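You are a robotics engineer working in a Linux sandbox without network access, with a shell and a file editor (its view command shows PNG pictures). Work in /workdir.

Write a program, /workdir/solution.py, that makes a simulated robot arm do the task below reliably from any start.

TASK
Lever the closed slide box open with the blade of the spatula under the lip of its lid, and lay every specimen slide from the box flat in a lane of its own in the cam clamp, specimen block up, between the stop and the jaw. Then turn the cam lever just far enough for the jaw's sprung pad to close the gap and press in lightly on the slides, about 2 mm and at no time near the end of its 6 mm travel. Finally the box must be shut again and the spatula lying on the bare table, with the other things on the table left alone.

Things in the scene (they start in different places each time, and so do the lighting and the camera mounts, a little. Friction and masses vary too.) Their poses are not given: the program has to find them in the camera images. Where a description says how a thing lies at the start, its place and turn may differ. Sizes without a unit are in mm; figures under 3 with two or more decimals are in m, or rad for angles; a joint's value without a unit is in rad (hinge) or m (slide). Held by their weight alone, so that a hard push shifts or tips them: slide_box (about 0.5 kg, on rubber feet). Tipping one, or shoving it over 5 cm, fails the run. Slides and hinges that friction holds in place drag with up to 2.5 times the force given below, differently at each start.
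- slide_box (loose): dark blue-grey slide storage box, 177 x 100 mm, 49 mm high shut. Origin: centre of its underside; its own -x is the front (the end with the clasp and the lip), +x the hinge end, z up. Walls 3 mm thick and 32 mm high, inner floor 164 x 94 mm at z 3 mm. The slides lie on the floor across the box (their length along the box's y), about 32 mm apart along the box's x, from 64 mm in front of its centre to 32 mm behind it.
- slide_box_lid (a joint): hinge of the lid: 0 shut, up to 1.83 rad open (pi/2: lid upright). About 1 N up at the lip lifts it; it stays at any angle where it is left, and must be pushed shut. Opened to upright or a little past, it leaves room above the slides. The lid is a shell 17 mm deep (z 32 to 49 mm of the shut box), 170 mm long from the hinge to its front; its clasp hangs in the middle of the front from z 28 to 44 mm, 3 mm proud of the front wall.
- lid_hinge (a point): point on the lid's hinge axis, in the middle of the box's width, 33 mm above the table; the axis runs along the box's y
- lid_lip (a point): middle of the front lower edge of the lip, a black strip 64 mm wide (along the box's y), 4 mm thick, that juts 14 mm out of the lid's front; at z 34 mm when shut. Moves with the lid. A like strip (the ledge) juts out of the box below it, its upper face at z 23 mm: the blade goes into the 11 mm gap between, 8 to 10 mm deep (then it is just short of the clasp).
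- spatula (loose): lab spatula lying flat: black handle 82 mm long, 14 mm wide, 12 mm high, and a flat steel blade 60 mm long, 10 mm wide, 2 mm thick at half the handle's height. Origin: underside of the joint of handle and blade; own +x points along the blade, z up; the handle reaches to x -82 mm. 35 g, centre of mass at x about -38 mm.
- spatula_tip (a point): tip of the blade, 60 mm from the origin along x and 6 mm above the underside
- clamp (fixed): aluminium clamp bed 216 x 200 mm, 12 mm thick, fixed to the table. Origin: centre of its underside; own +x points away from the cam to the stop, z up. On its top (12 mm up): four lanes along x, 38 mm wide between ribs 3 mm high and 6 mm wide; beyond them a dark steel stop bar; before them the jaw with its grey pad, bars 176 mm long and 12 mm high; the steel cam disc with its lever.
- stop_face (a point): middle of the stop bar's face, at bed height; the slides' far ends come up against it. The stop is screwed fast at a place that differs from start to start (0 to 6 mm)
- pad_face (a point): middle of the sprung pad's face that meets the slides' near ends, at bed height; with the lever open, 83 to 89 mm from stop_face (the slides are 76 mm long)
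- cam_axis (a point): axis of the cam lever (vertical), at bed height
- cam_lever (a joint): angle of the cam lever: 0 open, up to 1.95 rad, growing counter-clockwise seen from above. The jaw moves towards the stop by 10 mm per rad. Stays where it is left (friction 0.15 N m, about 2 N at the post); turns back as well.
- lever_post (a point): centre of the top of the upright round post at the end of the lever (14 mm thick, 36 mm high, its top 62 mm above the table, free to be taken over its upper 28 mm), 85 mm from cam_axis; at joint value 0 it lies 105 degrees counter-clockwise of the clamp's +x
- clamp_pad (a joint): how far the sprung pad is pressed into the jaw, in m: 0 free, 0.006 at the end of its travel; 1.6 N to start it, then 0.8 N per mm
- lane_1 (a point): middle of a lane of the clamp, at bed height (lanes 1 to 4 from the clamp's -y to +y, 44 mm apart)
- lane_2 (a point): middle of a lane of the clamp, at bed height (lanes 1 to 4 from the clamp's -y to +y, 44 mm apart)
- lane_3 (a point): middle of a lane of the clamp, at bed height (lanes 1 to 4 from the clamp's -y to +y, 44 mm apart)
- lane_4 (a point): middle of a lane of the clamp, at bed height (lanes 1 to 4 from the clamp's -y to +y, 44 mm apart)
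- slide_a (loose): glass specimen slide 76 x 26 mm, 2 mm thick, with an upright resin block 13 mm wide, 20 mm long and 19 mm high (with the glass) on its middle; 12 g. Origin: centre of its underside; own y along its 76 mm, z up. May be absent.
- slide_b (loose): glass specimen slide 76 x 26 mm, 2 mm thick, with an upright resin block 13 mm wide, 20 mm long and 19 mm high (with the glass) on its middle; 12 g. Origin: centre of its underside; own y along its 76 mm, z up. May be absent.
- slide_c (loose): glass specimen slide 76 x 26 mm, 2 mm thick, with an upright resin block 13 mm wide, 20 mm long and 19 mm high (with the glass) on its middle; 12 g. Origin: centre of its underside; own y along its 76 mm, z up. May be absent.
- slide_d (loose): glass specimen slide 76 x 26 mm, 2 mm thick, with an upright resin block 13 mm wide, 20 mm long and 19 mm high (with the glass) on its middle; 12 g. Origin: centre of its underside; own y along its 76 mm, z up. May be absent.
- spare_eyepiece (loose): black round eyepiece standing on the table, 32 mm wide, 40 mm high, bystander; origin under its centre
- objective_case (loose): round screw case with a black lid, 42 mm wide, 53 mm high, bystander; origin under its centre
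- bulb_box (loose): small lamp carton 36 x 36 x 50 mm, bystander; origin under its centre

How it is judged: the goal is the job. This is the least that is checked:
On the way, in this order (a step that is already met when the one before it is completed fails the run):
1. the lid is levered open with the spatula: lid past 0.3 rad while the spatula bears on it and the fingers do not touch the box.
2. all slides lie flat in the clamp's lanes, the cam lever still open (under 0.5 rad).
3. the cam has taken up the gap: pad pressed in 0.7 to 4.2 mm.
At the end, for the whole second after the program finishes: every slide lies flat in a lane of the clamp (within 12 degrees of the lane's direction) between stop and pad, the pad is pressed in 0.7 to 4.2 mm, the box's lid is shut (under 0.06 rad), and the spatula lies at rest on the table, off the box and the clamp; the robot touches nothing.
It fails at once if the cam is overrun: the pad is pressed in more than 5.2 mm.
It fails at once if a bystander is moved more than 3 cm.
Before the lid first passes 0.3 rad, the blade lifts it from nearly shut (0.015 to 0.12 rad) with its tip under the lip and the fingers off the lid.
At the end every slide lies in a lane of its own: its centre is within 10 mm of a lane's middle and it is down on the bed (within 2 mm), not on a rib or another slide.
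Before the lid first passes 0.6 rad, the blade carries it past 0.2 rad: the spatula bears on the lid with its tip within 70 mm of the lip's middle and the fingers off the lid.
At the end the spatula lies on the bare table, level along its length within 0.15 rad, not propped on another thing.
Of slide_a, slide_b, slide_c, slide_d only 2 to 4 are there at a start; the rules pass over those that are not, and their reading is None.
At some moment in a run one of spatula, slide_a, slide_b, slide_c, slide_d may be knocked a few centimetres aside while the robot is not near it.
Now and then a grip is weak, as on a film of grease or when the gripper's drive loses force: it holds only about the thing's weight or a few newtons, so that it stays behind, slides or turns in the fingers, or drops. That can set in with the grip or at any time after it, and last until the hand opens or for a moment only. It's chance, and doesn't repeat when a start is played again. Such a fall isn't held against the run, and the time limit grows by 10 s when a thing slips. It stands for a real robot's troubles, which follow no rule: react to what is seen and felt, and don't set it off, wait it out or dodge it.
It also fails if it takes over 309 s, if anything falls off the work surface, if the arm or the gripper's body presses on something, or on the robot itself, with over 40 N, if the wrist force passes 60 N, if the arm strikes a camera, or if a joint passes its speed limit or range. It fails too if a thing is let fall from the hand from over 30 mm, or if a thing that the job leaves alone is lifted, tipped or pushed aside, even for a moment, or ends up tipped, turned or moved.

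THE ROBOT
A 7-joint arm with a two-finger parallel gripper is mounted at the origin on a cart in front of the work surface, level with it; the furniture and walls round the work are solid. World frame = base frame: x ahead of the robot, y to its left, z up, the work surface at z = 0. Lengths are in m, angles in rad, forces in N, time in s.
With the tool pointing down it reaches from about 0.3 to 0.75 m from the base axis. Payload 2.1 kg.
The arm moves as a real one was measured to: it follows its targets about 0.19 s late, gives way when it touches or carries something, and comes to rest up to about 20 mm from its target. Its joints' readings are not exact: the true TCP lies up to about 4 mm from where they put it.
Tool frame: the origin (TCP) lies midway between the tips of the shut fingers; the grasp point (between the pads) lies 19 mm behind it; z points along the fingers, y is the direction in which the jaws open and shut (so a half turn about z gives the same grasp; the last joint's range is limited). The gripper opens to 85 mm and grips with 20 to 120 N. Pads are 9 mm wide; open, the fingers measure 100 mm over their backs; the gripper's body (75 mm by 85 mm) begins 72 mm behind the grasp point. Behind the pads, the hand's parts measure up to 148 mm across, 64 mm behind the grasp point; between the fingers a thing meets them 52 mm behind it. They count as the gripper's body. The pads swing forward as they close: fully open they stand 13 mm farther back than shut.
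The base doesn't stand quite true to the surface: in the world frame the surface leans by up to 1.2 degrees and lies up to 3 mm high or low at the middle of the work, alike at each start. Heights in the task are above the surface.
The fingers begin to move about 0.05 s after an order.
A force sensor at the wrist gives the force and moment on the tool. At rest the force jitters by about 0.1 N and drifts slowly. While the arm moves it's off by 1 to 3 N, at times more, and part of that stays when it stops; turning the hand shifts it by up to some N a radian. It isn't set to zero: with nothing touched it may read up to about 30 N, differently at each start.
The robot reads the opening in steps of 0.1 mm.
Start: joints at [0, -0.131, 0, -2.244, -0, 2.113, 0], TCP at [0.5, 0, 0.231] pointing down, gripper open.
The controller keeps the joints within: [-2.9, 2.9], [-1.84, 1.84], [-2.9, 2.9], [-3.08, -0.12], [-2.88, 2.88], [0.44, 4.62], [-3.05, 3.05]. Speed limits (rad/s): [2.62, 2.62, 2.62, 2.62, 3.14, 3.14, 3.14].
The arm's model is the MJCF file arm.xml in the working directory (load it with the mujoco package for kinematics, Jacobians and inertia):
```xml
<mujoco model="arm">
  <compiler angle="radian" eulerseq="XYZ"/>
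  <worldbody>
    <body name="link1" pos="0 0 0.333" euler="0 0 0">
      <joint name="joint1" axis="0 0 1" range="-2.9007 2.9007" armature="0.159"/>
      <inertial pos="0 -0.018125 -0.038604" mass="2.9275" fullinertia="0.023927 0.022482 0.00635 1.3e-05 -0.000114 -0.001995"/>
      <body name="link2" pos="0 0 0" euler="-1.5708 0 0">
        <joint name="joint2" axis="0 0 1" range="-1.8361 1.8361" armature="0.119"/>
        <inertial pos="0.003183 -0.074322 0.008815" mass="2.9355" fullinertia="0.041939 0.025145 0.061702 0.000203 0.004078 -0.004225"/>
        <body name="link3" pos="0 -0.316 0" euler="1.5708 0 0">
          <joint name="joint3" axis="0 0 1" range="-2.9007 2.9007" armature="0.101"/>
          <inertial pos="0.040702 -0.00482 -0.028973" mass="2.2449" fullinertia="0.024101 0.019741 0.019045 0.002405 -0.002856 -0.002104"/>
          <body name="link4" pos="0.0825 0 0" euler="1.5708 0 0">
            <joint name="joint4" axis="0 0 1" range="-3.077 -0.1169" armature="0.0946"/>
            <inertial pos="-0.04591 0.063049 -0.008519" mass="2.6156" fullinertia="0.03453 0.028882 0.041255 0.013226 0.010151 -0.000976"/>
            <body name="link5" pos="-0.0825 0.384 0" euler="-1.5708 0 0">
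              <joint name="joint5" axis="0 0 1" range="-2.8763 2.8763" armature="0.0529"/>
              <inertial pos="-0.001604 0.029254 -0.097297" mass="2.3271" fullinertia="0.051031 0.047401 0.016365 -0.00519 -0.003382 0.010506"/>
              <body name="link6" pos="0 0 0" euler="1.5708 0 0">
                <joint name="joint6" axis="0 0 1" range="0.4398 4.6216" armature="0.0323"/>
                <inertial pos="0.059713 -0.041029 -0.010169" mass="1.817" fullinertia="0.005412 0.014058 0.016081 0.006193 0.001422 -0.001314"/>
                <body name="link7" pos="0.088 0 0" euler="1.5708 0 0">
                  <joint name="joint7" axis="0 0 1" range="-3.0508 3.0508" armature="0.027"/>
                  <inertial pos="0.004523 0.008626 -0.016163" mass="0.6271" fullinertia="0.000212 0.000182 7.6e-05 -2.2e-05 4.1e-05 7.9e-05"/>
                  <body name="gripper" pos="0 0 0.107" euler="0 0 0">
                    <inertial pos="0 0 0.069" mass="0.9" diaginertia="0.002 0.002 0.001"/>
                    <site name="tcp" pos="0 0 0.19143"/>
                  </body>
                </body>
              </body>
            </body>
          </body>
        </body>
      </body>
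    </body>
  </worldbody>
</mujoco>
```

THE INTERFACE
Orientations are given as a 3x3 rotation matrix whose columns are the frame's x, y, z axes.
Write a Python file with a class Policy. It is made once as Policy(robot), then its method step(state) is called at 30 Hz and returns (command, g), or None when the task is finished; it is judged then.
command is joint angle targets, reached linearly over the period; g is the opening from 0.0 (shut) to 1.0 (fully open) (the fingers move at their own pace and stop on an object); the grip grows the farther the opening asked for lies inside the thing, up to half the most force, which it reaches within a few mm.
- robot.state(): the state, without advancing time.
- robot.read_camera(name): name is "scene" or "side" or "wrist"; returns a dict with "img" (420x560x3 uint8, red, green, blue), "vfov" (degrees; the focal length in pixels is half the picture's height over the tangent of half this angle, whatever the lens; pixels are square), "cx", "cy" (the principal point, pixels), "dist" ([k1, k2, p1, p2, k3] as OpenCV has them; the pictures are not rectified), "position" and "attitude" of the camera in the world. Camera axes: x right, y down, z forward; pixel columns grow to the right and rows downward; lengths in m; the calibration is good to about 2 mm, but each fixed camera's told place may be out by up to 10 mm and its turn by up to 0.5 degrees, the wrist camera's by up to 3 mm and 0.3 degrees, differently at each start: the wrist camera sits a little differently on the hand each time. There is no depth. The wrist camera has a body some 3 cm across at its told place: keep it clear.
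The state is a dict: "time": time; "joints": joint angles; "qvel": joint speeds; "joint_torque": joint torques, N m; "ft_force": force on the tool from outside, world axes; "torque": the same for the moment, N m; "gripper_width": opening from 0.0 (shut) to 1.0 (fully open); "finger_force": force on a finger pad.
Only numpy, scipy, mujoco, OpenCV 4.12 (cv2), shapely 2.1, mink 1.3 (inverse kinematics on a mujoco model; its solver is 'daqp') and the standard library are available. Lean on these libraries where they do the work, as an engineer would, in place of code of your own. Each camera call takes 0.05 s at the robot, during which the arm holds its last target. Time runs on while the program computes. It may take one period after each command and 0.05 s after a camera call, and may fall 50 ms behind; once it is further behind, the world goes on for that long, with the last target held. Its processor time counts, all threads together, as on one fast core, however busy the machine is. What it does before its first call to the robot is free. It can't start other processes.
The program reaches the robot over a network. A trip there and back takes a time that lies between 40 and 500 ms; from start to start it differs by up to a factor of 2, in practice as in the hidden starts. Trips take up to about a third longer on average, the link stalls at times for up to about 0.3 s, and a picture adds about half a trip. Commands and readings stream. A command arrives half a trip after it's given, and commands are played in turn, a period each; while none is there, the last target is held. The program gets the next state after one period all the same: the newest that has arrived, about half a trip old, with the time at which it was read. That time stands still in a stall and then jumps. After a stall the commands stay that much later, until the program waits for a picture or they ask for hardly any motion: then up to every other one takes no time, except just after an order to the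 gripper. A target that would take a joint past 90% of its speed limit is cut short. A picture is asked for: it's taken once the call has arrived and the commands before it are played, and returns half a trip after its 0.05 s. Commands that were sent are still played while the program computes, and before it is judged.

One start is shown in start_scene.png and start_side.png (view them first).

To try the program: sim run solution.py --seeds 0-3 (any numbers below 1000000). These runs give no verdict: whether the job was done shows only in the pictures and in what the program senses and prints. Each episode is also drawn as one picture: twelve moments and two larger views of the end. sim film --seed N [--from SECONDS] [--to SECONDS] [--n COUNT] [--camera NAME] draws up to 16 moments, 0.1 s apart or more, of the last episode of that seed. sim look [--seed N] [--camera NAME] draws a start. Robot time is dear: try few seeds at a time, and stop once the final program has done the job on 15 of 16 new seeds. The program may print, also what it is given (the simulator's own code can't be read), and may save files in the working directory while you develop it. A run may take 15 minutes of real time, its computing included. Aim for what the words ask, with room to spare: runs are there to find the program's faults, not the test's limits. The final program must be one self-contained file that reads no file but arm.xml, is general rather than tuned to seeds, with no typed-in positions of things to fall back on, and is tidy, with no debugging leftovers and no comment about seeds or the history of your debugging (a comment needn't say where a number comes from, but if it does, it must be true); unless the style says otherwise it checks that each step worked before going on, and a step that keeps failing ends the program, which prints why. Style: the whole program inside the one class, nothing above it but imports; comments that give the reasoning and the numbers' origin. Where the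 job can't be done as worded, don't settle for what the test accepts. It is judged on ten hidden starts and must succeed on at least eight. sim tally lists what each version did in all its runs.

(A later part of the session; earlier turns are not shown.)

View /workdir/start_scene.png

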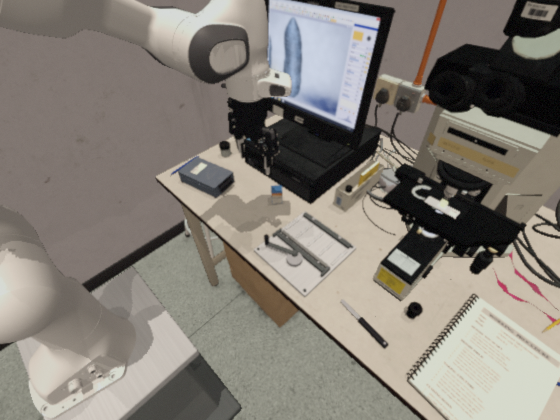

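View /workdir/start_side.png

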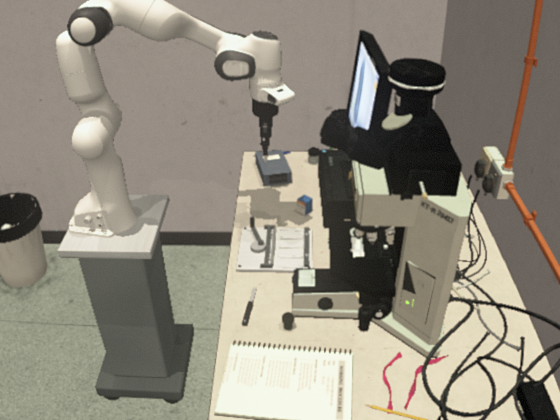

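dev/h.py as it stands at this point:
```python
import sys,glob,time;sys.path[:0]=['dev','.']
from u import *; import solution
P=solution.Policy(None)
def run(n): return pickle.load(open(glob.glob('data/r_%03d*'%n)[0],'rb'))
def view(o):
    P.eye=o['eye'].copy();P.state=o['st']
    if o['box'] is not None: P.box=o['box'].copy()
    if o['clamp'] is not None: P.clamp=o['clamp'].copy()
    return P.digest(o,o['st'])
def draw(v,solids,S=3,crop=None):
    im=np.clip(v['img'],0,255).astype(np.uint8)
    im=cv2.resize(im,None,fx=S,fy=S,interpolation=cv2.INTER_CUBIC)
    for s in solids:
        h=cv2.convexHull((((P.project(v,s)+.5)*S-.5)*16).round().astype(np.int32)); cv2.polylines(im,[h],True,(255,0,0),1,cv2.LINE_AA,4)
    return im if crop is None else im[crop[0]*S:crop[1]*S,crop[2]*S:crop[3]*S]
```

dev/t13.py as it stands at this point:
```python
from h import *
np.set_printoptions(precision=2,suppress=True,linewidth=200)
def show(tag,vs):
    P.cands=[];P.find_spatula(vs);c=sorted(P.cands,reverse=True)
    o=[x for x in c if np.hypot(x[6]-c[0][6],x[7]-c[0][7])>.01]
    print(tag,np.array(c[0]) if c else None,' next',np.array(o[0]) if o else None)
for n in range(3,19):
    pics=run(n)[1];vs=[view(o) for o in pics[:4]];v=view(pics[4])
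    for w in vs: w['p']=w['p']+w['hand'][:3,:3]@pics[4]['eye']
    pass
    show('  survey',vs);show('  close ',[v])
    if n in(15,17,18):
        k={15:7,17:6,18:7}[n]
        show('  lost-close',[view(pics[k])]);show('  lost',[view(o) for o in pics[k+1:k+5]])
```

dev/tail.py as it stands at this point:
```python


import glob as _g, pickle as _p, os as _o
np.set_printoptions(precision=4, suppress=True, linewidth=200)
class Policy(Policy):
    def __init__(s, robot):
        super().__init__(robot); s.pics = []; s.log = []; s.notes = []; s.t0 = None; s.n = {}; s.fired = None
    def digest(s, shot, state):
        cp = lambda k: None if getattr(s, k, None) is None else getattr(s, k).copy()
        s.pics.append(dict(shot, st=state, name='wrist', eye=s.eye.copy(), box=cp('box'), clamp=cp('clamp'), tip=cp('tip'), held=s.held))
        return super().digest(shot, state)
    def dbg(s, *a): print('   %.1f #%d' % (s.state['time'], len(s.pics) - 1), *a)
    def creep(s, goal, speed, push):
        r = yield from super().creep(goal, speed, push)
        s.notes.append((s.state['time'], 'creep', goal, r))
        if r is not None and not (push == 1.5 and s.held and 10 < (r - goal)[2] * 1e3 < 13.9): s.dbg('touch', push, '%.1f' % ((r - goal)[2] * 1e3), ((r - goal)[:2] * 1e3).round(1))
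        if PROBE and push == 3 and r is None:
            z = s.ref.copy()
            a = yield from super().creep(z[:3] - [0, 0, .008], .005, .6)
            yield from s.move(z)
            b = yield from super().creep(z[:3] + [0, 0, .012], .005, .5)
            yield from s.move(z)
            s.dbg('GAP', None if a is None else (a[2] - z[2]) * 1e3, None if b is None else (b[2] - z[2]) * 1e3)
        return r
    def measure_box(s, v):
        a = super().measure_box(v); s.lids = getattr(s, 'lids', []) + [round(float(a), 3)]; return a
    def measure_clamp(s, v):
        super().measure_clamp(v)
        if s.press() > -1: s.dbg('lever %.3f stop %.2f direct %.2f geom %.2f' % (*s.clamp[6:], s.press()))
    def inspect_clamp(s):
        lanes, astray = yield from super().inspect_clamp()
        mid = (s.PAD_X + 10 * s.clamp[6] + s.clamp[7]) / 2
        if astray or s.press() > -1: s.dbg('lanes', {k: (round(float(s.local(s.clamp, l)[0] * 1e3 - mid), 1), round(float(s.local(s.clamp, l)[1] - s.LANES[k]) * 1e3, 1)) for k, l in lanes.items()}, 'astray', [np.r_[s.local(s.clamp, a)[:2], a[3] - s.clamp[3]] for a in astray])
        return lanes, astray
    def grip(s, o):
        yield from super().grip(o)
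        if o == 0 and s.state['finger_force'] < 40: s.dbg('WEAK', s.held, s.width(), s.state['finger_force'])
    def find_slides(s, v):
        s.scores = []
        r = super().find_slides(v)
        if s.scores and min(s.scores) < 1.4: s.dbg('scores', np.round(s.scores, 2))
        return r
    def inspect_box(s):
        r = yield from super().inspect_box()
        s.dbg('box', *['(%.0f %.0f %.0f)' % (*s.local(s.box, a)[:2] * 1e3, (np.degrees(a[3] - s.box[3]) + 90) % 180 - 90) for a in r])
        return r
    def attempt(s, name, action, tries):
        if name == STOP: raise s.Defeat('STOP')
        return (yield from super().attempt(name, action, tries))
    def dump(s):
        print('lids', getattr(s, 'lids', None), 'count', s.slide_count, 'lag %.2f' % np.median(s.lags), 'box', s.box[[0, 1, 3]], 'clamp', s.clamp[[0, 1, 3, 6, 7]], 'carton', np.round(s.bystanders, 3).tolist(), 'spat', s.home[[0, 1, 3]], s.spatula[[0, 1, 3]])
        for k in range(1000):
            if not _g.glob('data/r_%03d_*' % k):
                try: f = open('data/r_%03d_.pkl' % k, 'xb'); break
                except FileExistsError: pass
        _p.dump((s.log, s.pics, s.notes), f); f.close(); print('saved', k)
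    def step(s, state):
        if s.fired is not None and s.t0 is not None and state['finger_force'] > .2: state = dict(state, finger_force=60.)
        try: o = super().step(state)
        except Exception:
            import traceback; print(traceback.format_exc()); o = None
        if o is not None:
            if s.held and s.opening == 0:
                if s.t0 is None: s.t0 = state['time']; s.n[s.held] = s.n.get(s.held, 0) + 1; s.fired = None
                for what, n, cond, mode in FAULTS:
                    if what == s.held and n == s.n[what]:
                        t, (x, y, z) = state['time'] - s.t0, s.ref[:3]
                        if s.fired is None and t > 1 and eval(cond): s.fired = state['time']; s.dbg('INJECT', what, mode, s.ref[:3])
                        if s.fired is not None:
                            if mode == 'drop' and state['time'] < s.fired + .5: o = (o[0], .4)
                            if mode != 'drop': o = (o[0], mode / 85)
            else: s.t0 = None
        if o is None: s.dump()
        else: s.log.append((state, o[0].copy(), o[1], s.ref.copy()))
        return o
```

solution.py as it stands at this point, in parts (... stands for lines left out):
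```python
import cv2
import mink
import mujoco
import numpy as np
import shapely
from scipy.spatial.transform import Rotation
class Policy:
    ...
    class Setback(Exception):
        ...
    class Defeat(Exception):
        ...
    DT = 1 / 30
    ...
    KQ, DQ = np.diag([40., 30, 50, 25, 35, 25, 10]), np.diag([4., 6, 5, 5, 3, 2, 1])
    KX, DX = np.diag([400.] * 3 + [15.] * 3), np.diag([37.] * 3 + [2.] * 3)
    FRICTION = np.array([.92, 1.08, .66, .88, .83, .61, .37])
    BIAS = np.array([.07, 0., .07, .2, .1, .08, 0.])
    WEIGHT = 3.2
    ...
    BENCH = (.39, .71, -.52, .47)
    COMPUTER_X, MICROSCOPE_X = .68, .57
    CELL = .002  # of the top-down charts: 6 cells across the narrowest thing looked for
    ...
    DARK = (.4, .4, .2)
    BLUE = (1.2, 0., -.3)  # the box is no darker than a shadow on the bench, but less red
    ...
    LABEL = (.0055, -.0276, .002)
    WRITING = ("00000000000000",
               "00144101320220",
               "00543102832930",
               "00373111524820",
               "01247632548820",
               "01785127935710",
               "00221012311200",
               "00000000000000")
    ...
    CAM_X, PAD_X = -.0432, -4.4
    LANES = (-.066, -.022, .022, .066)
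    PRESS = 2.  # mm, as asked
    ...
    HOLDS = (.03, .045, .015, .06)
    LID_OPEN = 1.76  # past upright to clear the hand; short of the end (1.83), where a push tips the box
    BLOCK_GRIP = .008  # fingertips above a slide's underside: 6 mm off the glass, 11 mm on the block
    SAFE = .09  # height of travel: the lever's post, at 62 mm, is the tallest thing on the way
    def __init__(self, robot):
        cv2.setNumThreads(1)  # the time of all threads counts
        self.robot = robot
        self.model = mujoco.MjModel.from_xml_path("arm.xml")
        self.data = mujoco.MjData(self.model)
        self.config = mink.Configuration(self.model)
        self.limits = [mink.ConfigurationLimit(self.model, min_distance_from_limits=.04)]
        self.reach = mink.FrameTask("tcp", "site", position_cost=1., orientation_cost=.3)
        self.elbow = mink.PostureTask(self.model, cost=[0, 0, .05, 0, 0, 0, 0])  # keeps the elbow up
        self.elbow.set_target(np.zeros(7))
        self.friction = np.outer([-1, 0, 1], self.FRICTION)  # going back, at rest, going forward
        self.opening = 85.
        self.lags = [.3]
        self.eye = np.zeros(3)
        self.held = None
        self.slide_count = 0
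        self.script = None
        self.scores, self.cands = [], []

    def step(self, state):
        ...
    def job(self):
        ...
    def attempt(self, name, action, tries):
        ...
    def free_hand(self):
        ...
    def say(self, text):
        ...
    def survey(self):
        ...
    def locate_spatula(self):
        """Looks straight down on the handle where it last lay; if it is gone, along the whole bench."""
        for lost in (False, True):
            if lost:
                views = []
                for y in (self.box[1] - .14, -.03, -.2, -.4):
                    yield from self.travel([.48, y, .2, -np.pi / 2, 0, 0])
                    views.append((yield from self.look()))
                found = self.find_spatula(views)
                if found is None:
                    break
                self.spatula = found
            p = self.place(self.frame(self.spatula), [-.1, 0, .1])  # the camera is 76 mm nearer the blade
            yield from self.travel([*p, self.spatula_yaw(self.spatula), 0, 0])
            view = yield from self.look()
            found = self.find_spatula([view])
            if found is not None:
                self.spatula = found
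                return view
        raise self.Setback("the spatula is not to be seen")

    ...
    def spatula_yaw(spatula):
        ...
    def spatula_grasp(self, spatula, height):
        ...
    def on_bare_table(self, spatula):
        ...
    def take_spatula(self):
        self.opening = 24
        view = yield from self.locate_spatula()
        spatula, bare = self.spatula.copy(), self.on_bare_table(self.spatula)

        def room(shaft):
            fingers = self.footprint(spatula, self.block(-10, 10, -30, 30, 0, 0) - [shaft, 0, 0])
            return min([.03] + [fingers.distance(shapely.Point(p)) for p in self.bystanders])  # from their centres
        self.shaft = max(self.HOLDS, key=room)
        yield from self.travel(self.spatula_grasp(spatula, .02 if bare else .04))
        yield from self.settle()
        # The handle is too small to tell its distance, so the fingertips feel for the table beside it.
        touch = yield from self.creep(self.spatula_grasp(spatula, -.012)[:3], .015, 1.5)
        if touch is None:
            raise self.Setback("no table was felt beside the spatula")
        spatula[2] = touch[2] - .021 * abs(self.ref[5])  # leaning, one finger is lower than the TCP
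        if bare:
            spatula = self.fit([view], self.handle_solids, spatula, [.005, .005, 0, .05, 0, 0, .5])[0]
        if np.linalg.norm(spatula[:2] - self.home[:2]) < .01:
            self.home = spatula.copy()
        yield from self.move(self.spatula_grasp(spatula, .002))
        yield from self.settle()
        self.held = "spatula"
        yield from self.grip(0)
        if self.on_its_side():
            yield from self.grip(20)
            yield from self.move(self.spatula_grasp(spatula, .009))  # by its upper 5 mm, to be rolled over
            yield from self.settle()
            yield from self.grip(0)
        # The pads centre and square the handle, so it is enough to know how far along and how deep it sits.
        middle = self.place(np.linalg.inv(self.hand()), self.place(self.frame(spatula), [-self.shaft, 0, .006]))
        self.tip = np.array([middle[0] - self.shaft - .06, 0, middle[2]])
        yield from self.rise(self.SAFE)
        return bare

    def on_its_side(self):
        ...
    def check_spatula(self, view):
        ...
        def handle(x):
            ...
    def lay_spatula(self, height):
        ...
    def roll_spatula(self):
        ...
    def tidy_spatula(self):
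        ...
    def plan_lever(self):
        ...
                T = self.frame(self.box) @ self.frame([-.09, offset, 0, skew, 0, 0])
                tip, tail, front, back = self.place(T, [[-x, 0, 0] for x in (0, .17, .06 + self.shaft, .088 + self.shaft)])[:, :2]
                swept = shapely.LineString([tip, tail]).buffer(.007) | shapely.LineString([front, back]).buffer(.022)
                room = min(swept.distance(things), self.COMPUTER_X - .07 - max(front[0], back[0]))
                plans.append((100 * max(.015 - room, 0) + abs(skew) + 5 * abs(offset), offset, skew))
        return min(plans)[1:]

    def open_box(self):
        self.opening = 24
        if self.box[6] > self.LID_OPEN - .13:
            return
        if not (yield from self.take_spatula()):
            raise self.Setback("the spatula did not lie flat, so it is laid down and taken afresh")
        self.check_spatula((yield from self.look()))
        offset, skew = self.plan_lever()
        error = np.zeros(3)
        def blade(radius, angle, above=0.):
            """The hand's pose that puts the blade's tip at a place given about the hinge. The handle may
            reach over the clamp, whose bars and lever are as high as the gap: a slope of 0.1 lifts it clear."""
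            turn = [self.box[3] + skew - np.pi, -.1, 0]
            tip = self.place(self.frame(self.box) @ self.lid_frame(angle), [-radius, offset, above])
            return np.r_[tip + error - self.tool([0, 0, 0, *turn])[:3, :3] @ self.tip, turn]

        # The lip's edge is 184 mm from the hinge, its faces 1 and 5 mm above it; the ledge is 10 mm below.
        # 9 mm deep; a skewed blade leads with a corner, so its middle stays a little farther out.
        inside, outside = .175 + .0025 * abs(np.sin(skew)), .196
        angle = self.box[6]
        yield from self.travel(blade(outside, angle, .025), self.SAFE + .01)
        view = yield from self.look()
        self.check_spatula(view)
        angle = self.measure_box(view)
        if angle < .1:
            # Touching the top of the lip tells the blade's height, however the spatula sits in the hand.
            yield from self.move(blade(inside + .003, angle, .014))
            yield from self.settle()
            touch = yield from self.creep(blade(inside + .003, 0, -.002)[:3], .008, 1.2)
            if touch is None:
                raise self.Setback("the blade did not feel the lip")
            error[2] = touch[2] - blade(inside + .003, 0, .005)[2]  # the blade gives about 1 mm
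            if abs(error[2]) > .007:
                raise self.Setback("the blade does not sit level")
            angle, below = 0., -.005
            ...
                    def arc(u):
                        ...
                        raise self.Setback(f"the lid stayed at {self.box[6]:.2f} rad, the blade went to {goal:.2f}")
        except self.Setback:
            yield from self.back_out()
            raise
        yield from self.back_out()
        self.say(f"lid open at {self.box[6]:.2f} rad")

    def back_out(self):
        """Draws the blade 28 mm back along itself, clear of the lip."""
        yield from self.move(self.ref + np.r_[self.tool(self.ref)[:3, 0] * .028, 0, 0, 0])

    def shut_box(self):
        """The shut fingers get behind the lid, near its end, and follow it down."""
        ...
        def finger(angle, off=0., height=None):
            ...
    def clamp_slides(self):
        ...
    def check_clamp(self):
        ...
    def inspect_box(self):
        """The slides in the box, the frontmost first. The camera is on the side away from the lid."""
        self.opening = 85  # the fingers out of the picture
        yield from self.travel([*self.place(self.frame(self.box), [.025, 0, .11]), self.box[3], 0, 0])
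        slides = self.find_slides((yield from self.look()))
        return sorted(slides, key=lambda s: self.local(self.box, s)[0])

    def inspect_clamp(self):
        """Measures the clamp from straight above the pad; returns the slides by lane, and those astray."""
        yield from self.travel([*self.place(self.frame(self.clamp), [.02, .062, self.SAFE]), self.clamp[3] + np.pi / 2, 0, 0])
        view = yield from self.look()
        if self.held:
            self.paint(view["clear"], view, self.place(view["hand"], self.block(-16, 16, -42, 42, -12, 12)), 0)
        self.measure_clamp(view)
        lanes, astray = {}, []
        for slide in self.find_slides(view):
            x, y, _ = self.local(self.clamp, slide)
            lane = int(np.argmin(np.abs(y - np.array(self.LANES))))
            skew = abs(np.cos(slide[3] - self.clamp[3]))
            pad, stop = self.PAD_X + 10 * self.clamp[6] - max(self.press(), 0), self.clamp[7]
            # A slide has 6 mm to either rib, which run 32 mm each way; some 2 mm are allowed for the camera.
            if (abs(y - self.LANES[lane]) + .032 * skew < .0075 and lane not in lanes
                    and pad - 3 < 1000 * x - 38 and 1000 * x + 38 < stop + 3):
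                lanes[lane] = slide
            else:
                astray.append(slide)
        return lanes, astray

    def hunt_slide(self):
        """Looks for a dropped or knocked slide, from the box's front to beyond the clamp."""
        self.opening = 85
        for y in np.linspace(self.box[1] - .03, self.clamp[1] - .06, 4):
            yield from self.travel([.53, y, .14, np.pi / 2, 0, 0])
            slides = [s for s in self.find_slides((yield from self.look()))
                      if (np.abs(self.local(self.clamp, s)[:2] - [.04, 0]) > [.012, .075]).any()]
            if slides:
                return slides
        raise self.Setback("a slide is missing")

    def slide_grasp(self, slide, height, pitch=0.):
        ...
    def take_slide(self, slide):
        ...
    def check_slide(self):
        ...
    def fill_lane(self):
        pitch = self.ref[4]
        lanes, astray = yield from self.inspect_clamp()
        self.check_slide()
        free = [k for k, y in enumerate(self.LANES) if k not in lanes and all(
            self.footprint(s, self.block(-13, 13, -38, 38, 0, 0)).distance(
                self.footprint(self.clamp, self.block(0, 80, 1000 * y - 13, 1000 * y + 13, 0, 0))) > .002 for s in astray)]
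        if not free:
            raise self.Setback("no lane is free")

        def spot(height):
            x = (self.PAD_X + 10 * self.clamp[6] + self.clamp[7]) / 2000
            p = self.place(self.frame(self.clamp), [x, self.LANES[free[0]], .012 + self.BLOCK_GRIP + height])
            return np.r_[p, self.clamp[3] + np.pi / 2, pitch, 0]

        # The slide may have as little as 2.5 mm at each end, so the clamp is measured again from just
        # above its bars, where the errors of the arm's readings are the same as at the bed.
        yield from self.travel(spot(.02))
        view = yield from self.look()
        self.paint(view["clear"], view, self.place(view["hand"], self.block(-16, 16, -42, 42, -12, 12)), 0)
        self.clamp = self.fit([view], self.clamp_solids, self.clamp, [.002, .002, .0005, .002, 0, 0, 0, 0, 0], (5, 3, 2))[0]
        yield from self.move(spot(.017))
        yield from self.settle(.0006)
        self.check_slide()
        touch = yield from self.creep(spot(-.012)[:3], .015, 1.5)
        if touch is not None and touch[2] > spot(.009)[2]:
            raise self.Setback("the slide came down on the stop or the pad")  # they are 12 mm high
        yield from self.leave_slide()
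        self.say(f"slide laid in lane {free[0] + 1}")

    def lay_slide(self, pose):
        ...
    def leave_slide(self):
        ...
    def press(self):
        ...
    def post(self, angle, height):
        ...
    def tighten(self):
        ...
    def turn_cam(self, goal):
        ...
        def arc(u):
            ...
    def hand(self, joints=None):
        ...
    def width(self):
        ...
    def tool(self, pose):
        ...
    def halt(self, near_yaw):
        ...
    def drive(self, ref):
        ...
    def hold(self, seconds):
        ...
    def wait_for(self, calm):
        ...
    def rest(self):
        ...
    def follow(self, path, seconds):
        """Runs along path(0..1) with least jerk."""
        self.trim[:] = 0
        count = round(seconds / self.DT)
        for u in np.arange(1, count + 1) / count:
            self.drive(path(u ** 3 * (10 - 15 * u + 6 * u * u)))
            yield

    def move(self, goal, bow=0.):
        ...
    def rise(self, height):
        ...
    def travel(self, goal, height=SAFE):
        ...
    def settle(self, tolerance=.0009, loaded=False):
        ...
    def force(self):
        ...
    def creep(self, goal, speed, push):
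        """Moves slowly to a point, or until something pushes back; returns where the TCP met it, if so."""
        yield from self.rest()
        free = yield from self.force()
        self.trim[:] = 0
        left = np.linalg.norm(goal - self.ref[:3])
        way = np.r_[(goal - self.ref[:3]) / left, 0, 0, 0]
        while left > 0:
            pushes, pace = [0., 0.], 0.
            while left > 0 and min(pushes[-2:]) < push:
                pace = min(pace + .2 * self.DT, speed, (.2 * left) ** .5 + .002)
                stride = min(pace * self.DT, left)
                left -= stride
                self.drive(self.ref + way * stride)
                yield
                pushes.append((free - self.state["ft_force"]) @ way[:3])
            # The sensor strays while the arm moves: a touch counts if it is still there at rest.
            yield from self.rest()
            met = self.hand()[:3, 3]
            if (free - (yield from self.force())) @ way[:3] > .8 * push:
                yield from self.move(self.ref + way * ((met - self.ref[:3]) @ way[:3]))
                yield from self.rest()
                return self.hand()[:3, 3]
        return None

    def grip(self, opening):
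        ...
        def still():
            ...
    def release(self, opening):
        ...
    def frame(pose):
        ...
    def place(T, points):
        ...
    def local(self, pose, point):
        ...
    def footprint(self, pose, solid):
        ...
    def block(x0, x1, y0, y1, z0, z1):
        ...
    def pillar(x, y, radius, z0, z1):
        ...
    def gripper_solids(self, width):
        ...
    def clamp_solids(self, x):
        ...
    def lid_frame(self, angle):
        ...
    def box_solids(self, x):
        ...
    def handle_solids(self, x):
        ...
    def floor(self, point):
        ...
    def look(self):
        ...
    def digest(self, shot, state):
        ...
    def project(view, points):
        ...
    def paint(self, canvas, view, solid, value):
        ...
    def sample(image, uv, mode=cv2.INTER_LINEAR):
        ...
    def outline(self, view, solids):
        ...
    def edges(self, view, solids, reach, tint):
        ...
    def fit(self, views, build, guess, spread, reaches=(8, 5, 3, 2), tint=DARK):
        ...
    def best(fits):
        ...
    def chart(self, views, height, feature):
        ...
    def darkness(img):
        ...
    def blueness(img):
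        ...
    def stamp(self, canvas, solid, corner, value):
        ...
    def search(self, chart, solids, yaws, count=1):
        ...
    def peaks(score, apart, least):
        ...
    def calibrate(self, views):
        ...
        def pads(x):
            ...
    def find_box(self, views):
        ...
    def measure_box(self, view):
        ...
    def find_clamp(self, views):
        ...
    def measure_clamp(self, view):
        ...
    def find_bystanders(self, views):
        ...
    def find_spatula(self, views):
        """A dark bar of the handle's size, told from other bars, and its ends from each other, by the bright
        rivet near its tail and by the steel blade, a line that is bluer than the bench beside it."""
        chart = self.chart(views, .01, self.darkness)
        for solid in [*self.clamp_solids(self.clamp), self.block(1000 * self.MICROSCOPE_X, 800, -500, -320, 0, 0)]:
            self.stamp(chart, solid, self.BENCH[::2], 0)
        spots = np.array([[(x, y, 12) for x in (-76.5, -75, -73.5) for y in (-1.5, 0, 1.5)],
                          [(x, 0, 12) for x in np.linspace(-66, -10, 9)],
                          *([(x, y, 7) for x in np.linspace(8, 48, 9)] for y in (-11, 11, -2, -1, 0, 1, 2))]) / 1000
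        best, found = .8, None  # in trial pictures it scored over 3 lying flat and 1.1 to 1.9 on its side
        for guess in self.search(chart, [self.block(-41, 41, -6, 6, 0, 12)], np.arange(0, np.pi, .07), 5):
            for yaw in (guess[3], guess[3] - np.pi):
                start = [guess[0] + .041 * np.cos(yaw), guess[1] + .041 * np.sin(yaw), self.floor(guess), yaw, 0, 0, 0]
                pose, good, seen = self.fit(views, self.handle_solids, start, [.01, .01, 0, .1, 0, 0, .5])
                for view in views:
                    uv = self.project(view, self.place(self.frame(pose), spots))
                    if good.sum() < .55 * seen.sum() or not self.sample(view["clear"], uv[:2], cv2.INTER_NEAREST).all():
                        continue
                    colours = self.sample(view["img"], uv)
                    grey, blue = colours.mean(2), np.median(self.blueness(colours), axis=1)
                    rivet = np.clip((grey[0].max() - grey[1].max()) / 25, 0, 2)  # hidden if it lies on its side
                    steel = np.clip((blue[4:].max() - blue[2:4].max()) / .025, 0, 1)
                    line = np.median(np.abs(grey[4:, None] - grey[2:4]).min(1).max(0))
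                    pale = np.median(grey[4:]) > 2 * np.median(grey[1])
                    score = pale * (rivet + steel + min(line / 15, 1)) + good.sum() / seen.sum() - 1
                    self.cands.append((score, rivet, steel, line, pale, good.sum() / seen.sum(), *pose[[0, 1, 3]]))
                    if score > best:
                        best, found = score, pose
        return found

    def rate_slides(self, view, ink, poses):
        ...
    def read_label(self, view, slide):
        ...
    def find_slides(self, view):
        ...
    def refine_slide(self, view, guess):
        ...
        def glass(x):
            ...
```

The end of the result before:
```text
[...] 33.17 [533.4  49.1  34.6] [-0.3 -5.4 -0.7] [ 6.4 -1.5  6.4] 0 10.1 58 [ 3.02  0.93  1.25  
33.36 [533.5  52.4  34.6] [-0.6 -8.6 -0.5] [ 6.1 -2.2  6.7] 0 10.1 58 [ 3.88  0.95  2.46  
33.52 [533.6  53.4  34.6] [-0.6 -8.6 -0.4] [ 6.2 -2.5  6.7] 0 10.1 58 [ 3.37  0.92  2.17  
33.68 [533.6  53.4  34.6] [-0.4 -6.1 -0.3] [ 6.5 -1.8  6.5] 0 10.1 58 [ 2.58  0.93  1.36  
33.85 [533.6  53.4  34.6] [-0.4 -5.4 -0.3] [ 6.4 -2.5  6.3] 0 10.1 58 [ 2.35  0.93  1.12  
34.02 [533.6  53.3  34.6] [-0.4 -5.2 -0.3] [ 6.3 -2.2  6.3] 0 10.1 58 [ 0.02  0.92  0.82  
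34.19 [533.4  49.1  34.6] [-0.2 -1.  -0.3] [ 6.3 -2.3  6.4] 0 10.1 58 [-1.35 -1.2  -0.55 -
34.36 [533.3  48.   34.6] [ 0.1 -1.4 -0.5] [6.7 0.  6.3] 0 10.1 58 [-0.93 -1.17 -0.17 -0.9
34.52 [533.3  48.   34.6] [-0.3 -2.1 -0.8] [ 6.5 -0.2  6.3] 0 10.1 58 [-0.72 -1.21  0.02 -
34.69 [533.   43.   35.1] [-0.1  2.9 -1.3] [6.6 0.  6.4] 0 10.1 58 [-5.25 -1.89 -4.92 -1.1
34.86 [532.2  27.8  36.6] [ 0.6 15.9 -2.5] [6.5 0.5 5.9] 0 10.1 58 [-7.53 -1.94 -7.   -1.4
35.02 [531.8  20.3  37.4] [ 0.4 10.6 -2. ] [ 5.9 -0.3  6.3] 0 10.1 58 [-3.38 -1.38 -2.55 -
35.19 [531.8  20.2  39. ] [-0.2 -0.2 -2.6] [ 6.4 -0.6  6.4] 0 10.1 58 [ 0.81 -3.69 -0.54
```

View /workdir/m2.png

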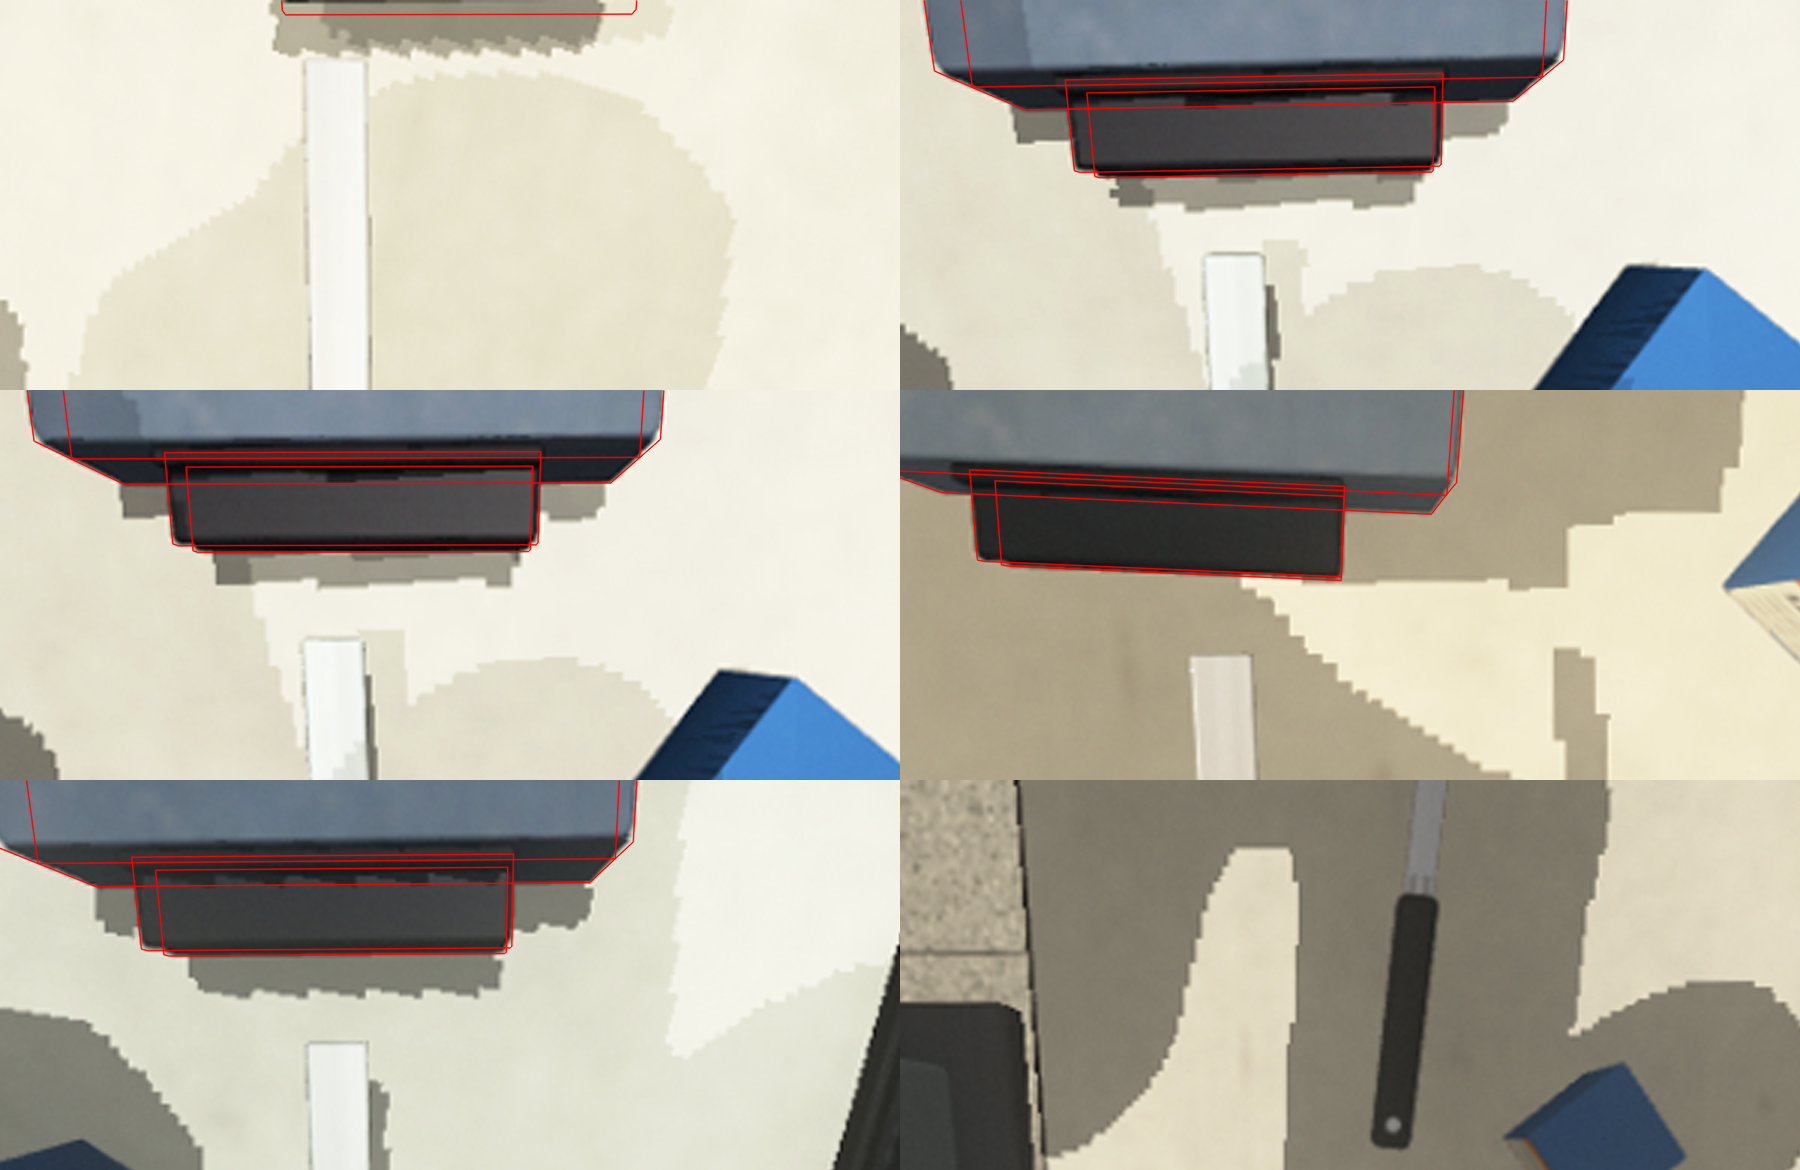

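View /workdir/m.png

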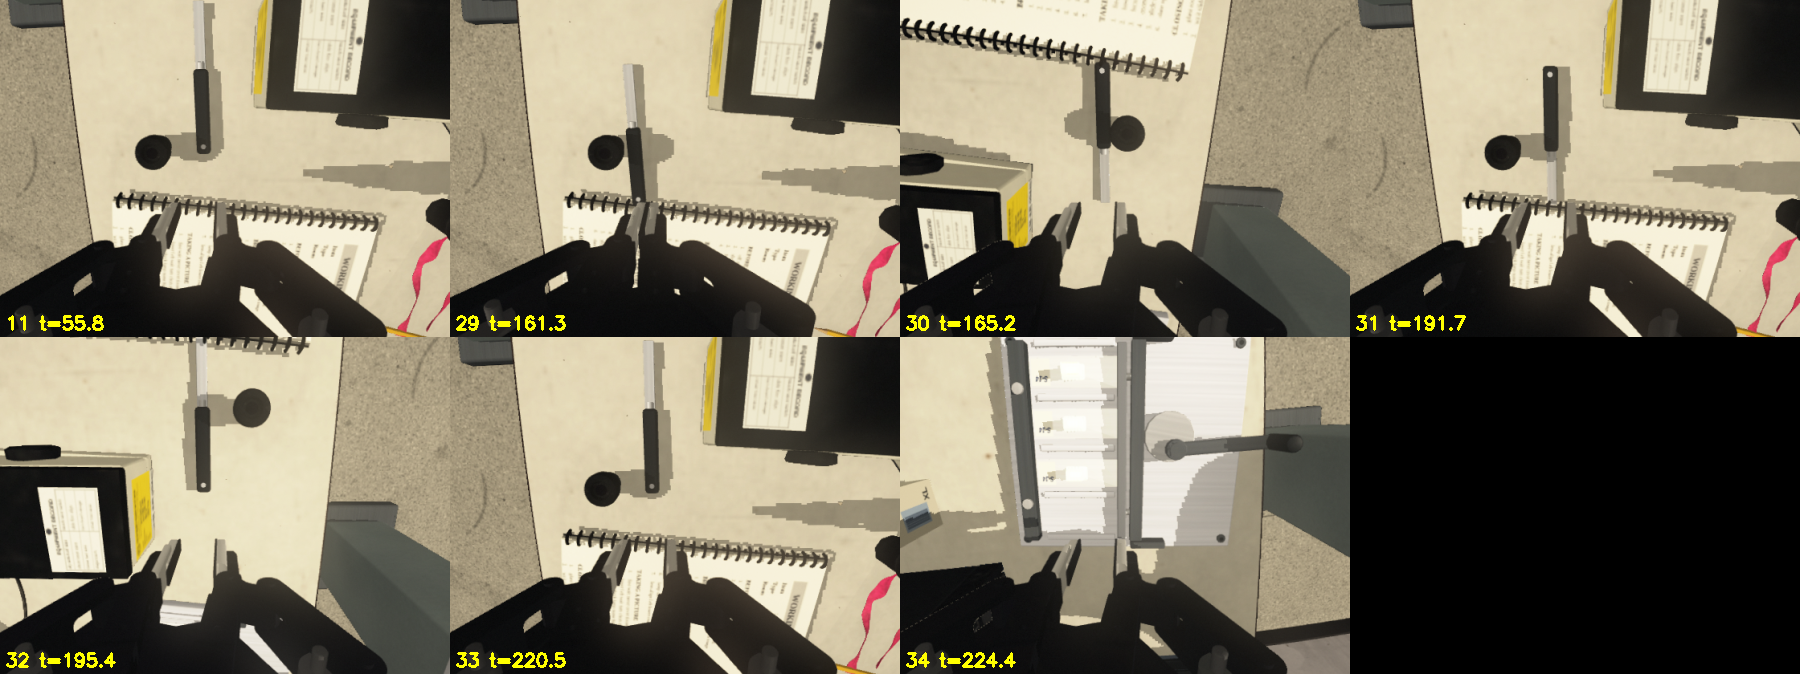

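```bash
cd /workdir && python - <<'E'
import sys;sys.path.insert(0,'dev')
from h import *
for n in (43,44,42,19,14,10,8):
    log,pics,notes=run(n)
    for t,_,goal,r in notes:
        if r is not None and .03<goal[2]<.05 and goal[1]>-.05 and t<70:
            L=[(st['time'],P.hand(st['joints'])[2,3]-goal[2],st['ft_force'][2]) for st,*_ in log if t-3.2<st['time']<t+.7]
            L=np.array(L);f0=np.median(L[:8,2])
            print(n,'touch %.1f'%((r-goal)[2]*1e3),' '.join('%.1f/%.1f'%(z*1e3,f-f0) for _,z,f in [L[i:i+4].mean(0) for i in range(0,len(L)-3,4)]))
np.set_printoptions(precision=2,suppress=True,linewidth=200)
for i in (29,30,31):
    P.cands=[];P.find_spatula([view(run(44)[1][i])]);print(i,np.array(sorted(P.cands,reverse=True)[:3]))
E
```

```text
43 touch 5.9 16.7/-0.2 16.1/0.0 15.9/0.0 15.7/0.0 15.7/0.1 15.6/0.1 14.7/0.1 13.5/0.2 12.6/0.5 11.6/0.4 10.6/0.4 9.7/0.8 9.0/0.8 8.2/1.0 7.4/1.1 6.6/1.2 5.8/1.2 5.1/1.4 4.5/1.6 4.5/1.6 4.5/1.6 4.5/1.5 5.0/1.2 5.8/1.3 5.9/1.2 6.2/0.7 10.0/0.4 12.6/0.2 12.6/0.2
43 touch -0.8 -0.4/-0.0 -0.8/0.0 -0.9/0.1 -0.5/-0.0 -0.2/0.0 -0.1/-0.0 -0.1/-0.0 -0.1/-0.0 -0.1/0.0 -0.2/-0.0 -0.5/-0.4 -0.7/-0.1 -0.8/-0.2 -0.7/0.1 -0.5/0.2 -0.4/0.4 -0.3/0.1 -0.3/-0.1 -0.3/-0.1 -0.3/-0.1 -0.3/-0.1 -0.3/-0.1 -0.5/-0.0 -0.8/-0.2 -0.8/-0.2 -0.7/-0.4 -0.2/0.1 0.9/-0.2 1.8/-0.3
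43 touch 5.9 15.9/0.1 15.7/0.0 15.7/0.0 15.7/0.1 15.7/0.1 15.7/0.2 14.8/0.1 13.7/0.1 12.7/0.1 11.7/0.1 10.7/0.1 9.7/0.3 8.8/0.5 8.1/0.4 7.4/0.7 6.6/0.8 5.8/1.1 5.0/1.5 4.3/1.5 4.2/1.6 4.2/1.7 4.2/1.6 4.9/1.3 5.8/1.1 5.9/1.0 5.9/0.9 9.0/0.3 12.8/0.1 13.0/0.1
44 touch 5.7 16.9/0.2 14.2/-0.2 13.9/-0.0 13.7/0.0 13.5/-0.0 13.4/-0.1 13.4/0.0 13.2/0.2 12.3/0.5 11.3/0.3 10.2/0.2 9.2/0.4 8.3/0.5 7.6/0.7 6.9/0.8 6.1/1.0 5.8/1.2 4.6/1.3 4.1/1.6 4.1/1.6 4.1/1.6 4.1/1.6 4.3/1.4 5.4/1.3 5.7/1.2 5.8/0.9 8.6/0.0 12.4/0.3 12.4/-0.0
42 touch 10.0 15.6/-0.0 15.5/-0.0 15.4/-0.1 15.6/-0.0 15.6/-0.0 15.6/-0.0 15.7/-0.1 15.8/-0.1 15.6/-0.0 14.5/-0.1 13.5/-0.2 12.4/-0.2 11.5/-0.1 10.8/0.2 10.4/0.6 9.8/0.9 9.2/1.3 8.6/1.6 8.4/1.6 8.4/1.7 8.4/1.6 8.5/1.5 9.3/1.1 9.9/0.8 10.0/0.9 10.2/0.4 13.4/-0.0 16.2/-0.0 16.3/0.3
19 touch 9.3 15.4/-0.0 15.4/0.0 15.5/0.0 15.7/0.1 15.8/0.1 15.8/0.2 15.8/0.1 15.9/0.1 15.8/0.1 14.8/0.0 13.3/-0.2 11.8/-0.1 10.8/0.4 10.1/0.7 9.6/0.9 9.1/1.1 8.5/1.5 7.8/1.7 7.6/1.9 7.6/1.9 7.6/1.9 7.6/1.9 8.4/1.4 9.3/1.0 9.2/1.0 9.3/0.8 11.4/0.1 15.6/0.5 16.1/-0.1
10 touch 6.2 13.9/0.1 13.6/-0.1 13.4/0.0 13.4/0.1 13.4/0.1 13.4/0.1 13.3/0.1 12.4/0.0 11.4/0.0 10.4/0.1 9.4/0.3 8.7/0.6 8.0/0.5 7.3/0.6 6.6/0.7 5.9/1.1 5.2/1.3 4.5/1.5 4.1/1.6 4.1/1.8 4.1/1.8 4.1/1.7 5.0/1.4 6.1/1.4 6.2/1.2 6.2/1.1 8.1/0.1 12.5/0.4 13.2/-0.2
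8 touch 5.9 24.7/0.1 19.9/-0.4 14.7/-0.6 12.9/-0.6 12.7/-0.4 12.3/-0.6 12.2/-0.6 12.2/-0.5 12.1/-0.5 11.3/-0.6 10.3/-0.6 9.3/-0.6 8.2/-0.3 7.5/0.2 6.8/0.4 6.3/0.6 5.8/0.9 5.1/1.0 4.7/1.2 4.7/1.2 4.7/1.2 4.9/1.0 5.7/0.7 5.9/0.5 5.9/0.4 6.2/0.1 9.9/-0.1 12.3/-0.5 12.2/-0.9
29 [[ 2.79  2.    0.   71.79  1.    0.79  0.5  -0.53 -1.5 ]
 [ 1.9   0.1   1.   18.55  1.    0.79  0.5  -0.45  1.64]]
30 [[ 2.77  2.    0.   20.07  1.    0.77  0.5  -0.53 -1.5 ]
 [ 1.85  0.08  1.   22.64  1.    0.77  0.5  -0.45  1.64]]
31 [[ 4.    2.    1.   19.5   1.    1.    0.52 -0.48 -1.58]
 [ 0.12  0.    0.    1.74  1.    1.    0.52 -0.39  1.57]]
```

```bash
cd /workdir && python - <<'E'
s=open('solution.py').read()
def rep(a,b):
    global s
    assert s.count(a)==1,a
    s=s.replace(a,b)
rep("""        yield from self.travel(blade(outside, angle, .025), self.SAFE + .01)
        view = yield from self.look()
        self.check_spatula(view)
        angle = self.measure_box(view)
""","""        yield from self.travel(blade(.215 - self.shaft, angle, .035), self.SAFE + .01)  # the lip well in the picture
        view = yield from self.look()
        self.check_spatula(view)
        angle = self.measure_box(view)
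        yield from self.move(blade(inside + .003 if angle < .1 else outside, angle, .03))
""")
rep("""            yield from self.move(blade(inside + .003, angle, .014))
            yield from self.settle()
            touch = yield from self.creep(blade(inside + .003, 0, -.002)[:3], .008, 1.2)
            if touch is None:
                raise self.Setback("the blade did not feel the lip")
            error[2] = touch[2] - blade(inside + .003, 0, .005)[2]  # the blade gives about 1 mm
            if abs(error[2]) > .007:""","""            yield from self.move(blade(inside + .003, max(angle, 0), .017))
            yield from self.settle()
            if (yield from self.creep(blade(inside + .003, 0, -.006)[:3], .008, 1.2)) is None:
                raise self.Setback("the blade did not feel the lip")
            error[2] = self.first_touch() - blade(inside + .003, 0, .006)[2]
            if abs(error[2]) > .008:""")
rep("angle, below = 0., -.005","angle, below = 0., -.0045")
rep("""    def back_out(self):""","""    def first_touch(self):
        \"\"\"The height at which the force began to rise in the last creep, by the ramp that fits it best.
        The height at its end would not do: the blade gives 2 to 5 mm per N, depending on the grip.\"\"\"
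        height, force = np.array(self.trail).T
        ramps = np.maximum(height[:, None] - height, 0)
        ramps -= ramps.mean(1, keepdims=True)
        return height[np.argmax(ramps @ force / (np.linalg.norm(ramps, axis=1) + 1e-9))]

    def back_out(self):""")
rep("""        self.trim[:] = 0
        left = np""","""        self.trim[:], self.trail = 0, []
        left = np""")
rep("""@ way[:3])
            # The sensor""","""@ way[:3])
                self.trail.append((self.hand()[2, 3], pushes[-1]))
            # The sensor""")
rep("""        for lost in (False, True):""","""        self.opening = 85  # the fingers out of the picture
        for lost in (False, True):""")
rep("""        self.opening = 24
        view = yield from self.locate_spatula()
""","""        view = yield from self.locate_spatula()
        self.opening = 24
""")
rep("""    def open_box(self):
        self.opening = 24
""","""    def open_box(self):
""")
rep("/ 25, 0, 2)  # hidden if","/ 25, 0, 1)  # hidden if")
rep("/ .025, 0, 1)\n","/ .025, 0, 2)\n")
a=s.index("    def inspect_clamp");b=s.index("    def hunt_slide")
s=s[:a]+'''    def look_at_clamp(self):
        view = yield from self.look()
        if self.held:
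            self.paint(view["clear"], view, self.place(view["hand"], self.block(-16, 16, -42, 42, -12, 12)), 0)
        return view

    def inspect_clamp(self):
        """Measures the clamp from straight above the pad; returns the slides by lane, and those astray.
        Glare can hide a slide or shift its outline, so bad news is checked from a second place."""
        lanes = {}
        for second in (False, True):
            p = self.place(self.frame(self.clamp), [.055 if second else .02, .062, self.SAFE])
            yield from self.travel([*p, self.clamp[3] + np.pi / 2, 0, 0])
            view = yield from self.look_at_clamp()
            if not second:
                self.measure_clamp(view)
            slides = self.find_slides(view)
            lanes |= {k: s for s in slides for k in range(4) if self.in_lane(s, k)}
            astray = [s for s in slides if all(np.linalg.norm(s[:2] - other[:2]) > .01 for other in lanes.values())]
            if not astray and len(lanes) >= self.laid:
                break
        self.laid = len(lanes)
        return lanes, astray

    def in_lane(self, slide, lane):
        """A slide has 6 mm to either rib, which run 32 mm each way; 1.5 to 3 mm are allowed for the camera."""
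        x, y, _ = self.local(self.clamp, slide) * 1000
        pad, stop = self.PAD_X + 10 * self.clamp[6] - max(self.press(), 0), self.clamp[7]
        return (abs(y - 1000 * self.LANES[lane]) + 32 * abs(np.cos(slide[3] - self.clamp[3])) < 7.5
                and pad - 3 < x - 38 and x + 38 < stop + 3)

'''+s[b:]
rep("""        view = yield from self.look()
        self.paint(view["clear"], view, self.place(view["hand"], self.block(-16, 16, -42, 42, -12, 12)), 0)
        self.clamp = self.fit""","""        view = yield from self.look_at_clamp()
        self.clamp = self.fit""")
rep("""        self.say(f"slide laid""","""        self.laid += 1
        self.say(f"slide laid""")
rep("        self.slide_count = 0\n","        self.slide_count = self.laid = 0\n")
open('solution.py','w').write(s)
t=open('dev/tail.py').read()
t=t.replace("    def dump(s):","""    def first_touch(s):
        z = super().first_touch(); s.dbg('first touch %.1f above' % ((z - s.hand()[2, 3]) * 1e3)); return z
    def dump(s):""");open('dev/tail.py','w').write(t)
E
python - <<'E'
import sys;sys.path.insert(0,'dev')
from h import *
for n in (43,44,42,19,20,14,13,12,11,10,9,8,7,6,5):
    log,pics,notes=run(n)
    for t,_,goal,r in notes:
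        if r is not None and .02<goal[2]<.05 and goal[1]>-.05 and t<70 and abs(r[1]-goal[1])<.004 and r[2]-goal[2]>.003:
            k=[i for i,l in enumerate(log) if t-3.4<l[0]['time']<t];z=np.array([log[i][3][2] for i in k]);d=np.r_[0,np.diff(z)]
            kk=[i for i,x in zip(k,d) if -.0003<x<-1e-4]
            P.trail=[(P.hand(log[i][0]['joints'])[2,3],log[i][0]['ft_force'][2]) for i in range(kk[0] if kk[1]-kk[0]==1 else kk[1],kk[-1]+1)]
            print(n,'touch %.1f first %.1f'%((r-goal)[2]*1e3,(P.first_touch()-goal[2])*1e3),len(P.trail))
np.set_printoptions(precision=2,suppress=True,linewidth=200)
for i in (29,30,31):
    P.cands=[];P.find_spatula([view(run(44)[1][i])]);print(i,np.array(sorted(P.cands,reverse=True)[:2]))
E
python dev/t13.py | awk '{print $1,$3,$(NF>12?14:1)}' | tr '\n' ';'
```

```text
43 touch 5.9 first 14.2 51
43 touch 5.9 first 10.1 52
44 touch 5.7 first 9.8 43
42 touch 10.0 first 11.6 39
19 touch 9.3 first 11.7 37
20 touch 9.1 first 11.7 35
14 touch 8.5 first 10.0 41
13 touch 9.3 first 10.6 41
12 touch 9.2 first 10.3 35
11 touch 9.0 first 10.8 42
10 touch 6.2 first 10.6 47
9 touch 10.1 first 15.0 30
8 touch 5.9 first 8.9 37
7 touch 9.3 first 10.3 35
6 touch 7.2 first 10.7 52
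5 touch 10.5 first 14.3 30
29 [[ 2.9   0.1   2.   18.55  1.    0.79  0.5  -0.45  1.64]
 [ 1.79  1.    0.   71.79  1.    0.79  0.5  -0.53 -1.5 ]]
30 [[ 2.63  0.08  1.77 22.64  1.    0.77  0.5  -0.45  1.64]
 [ 1.77  1.    0.   20.07  1.    0.77  0.5  -0.53 -1.5 ]]
31 [[ 3.83  1.    1.83 19.5   1.    1.    0.52 -0.48 -1.58]
 [ 0.12  0.    0.    1.74  1.    1.    0.52 -0.39  1.57]]
survey 3.23 0.;close 3.15 0.03;survey 3.91 0.54;close 3.68 0.05;survey 3.23 0.;close 3.22 0.06;survey 3.91 0.54;close 3.6 0.;survey 3.95 0.08;close 3.98 0.17;survey 3.17 0.18;close 3.47 0.08;survey 3.84 0.05;close 3.18 0.09;survey 3.97 0.08;close 3.68 0.03;survey 3.4 0.11;close 3.39 0.03;survey 3.91 0.22;close 3.99 0.17;survey 3.84 0.;close 3.61 0.13;survey 3.74 0.17;close 3.98 0.16;survey 3.95 0.06;close 3.95 0.15;lost-close next lost-close;lost 1.83 0.15;survey 3.64 0.2;close 3.91 0.06;survey 3.84 0.05;close 3.17 0.08;lost-close 2.6 0.12;lost 1.52 0.14;survey 3.94 0.09;close 3.29 0.09;lost-close next lost-close;lost 1.11 1.;
```

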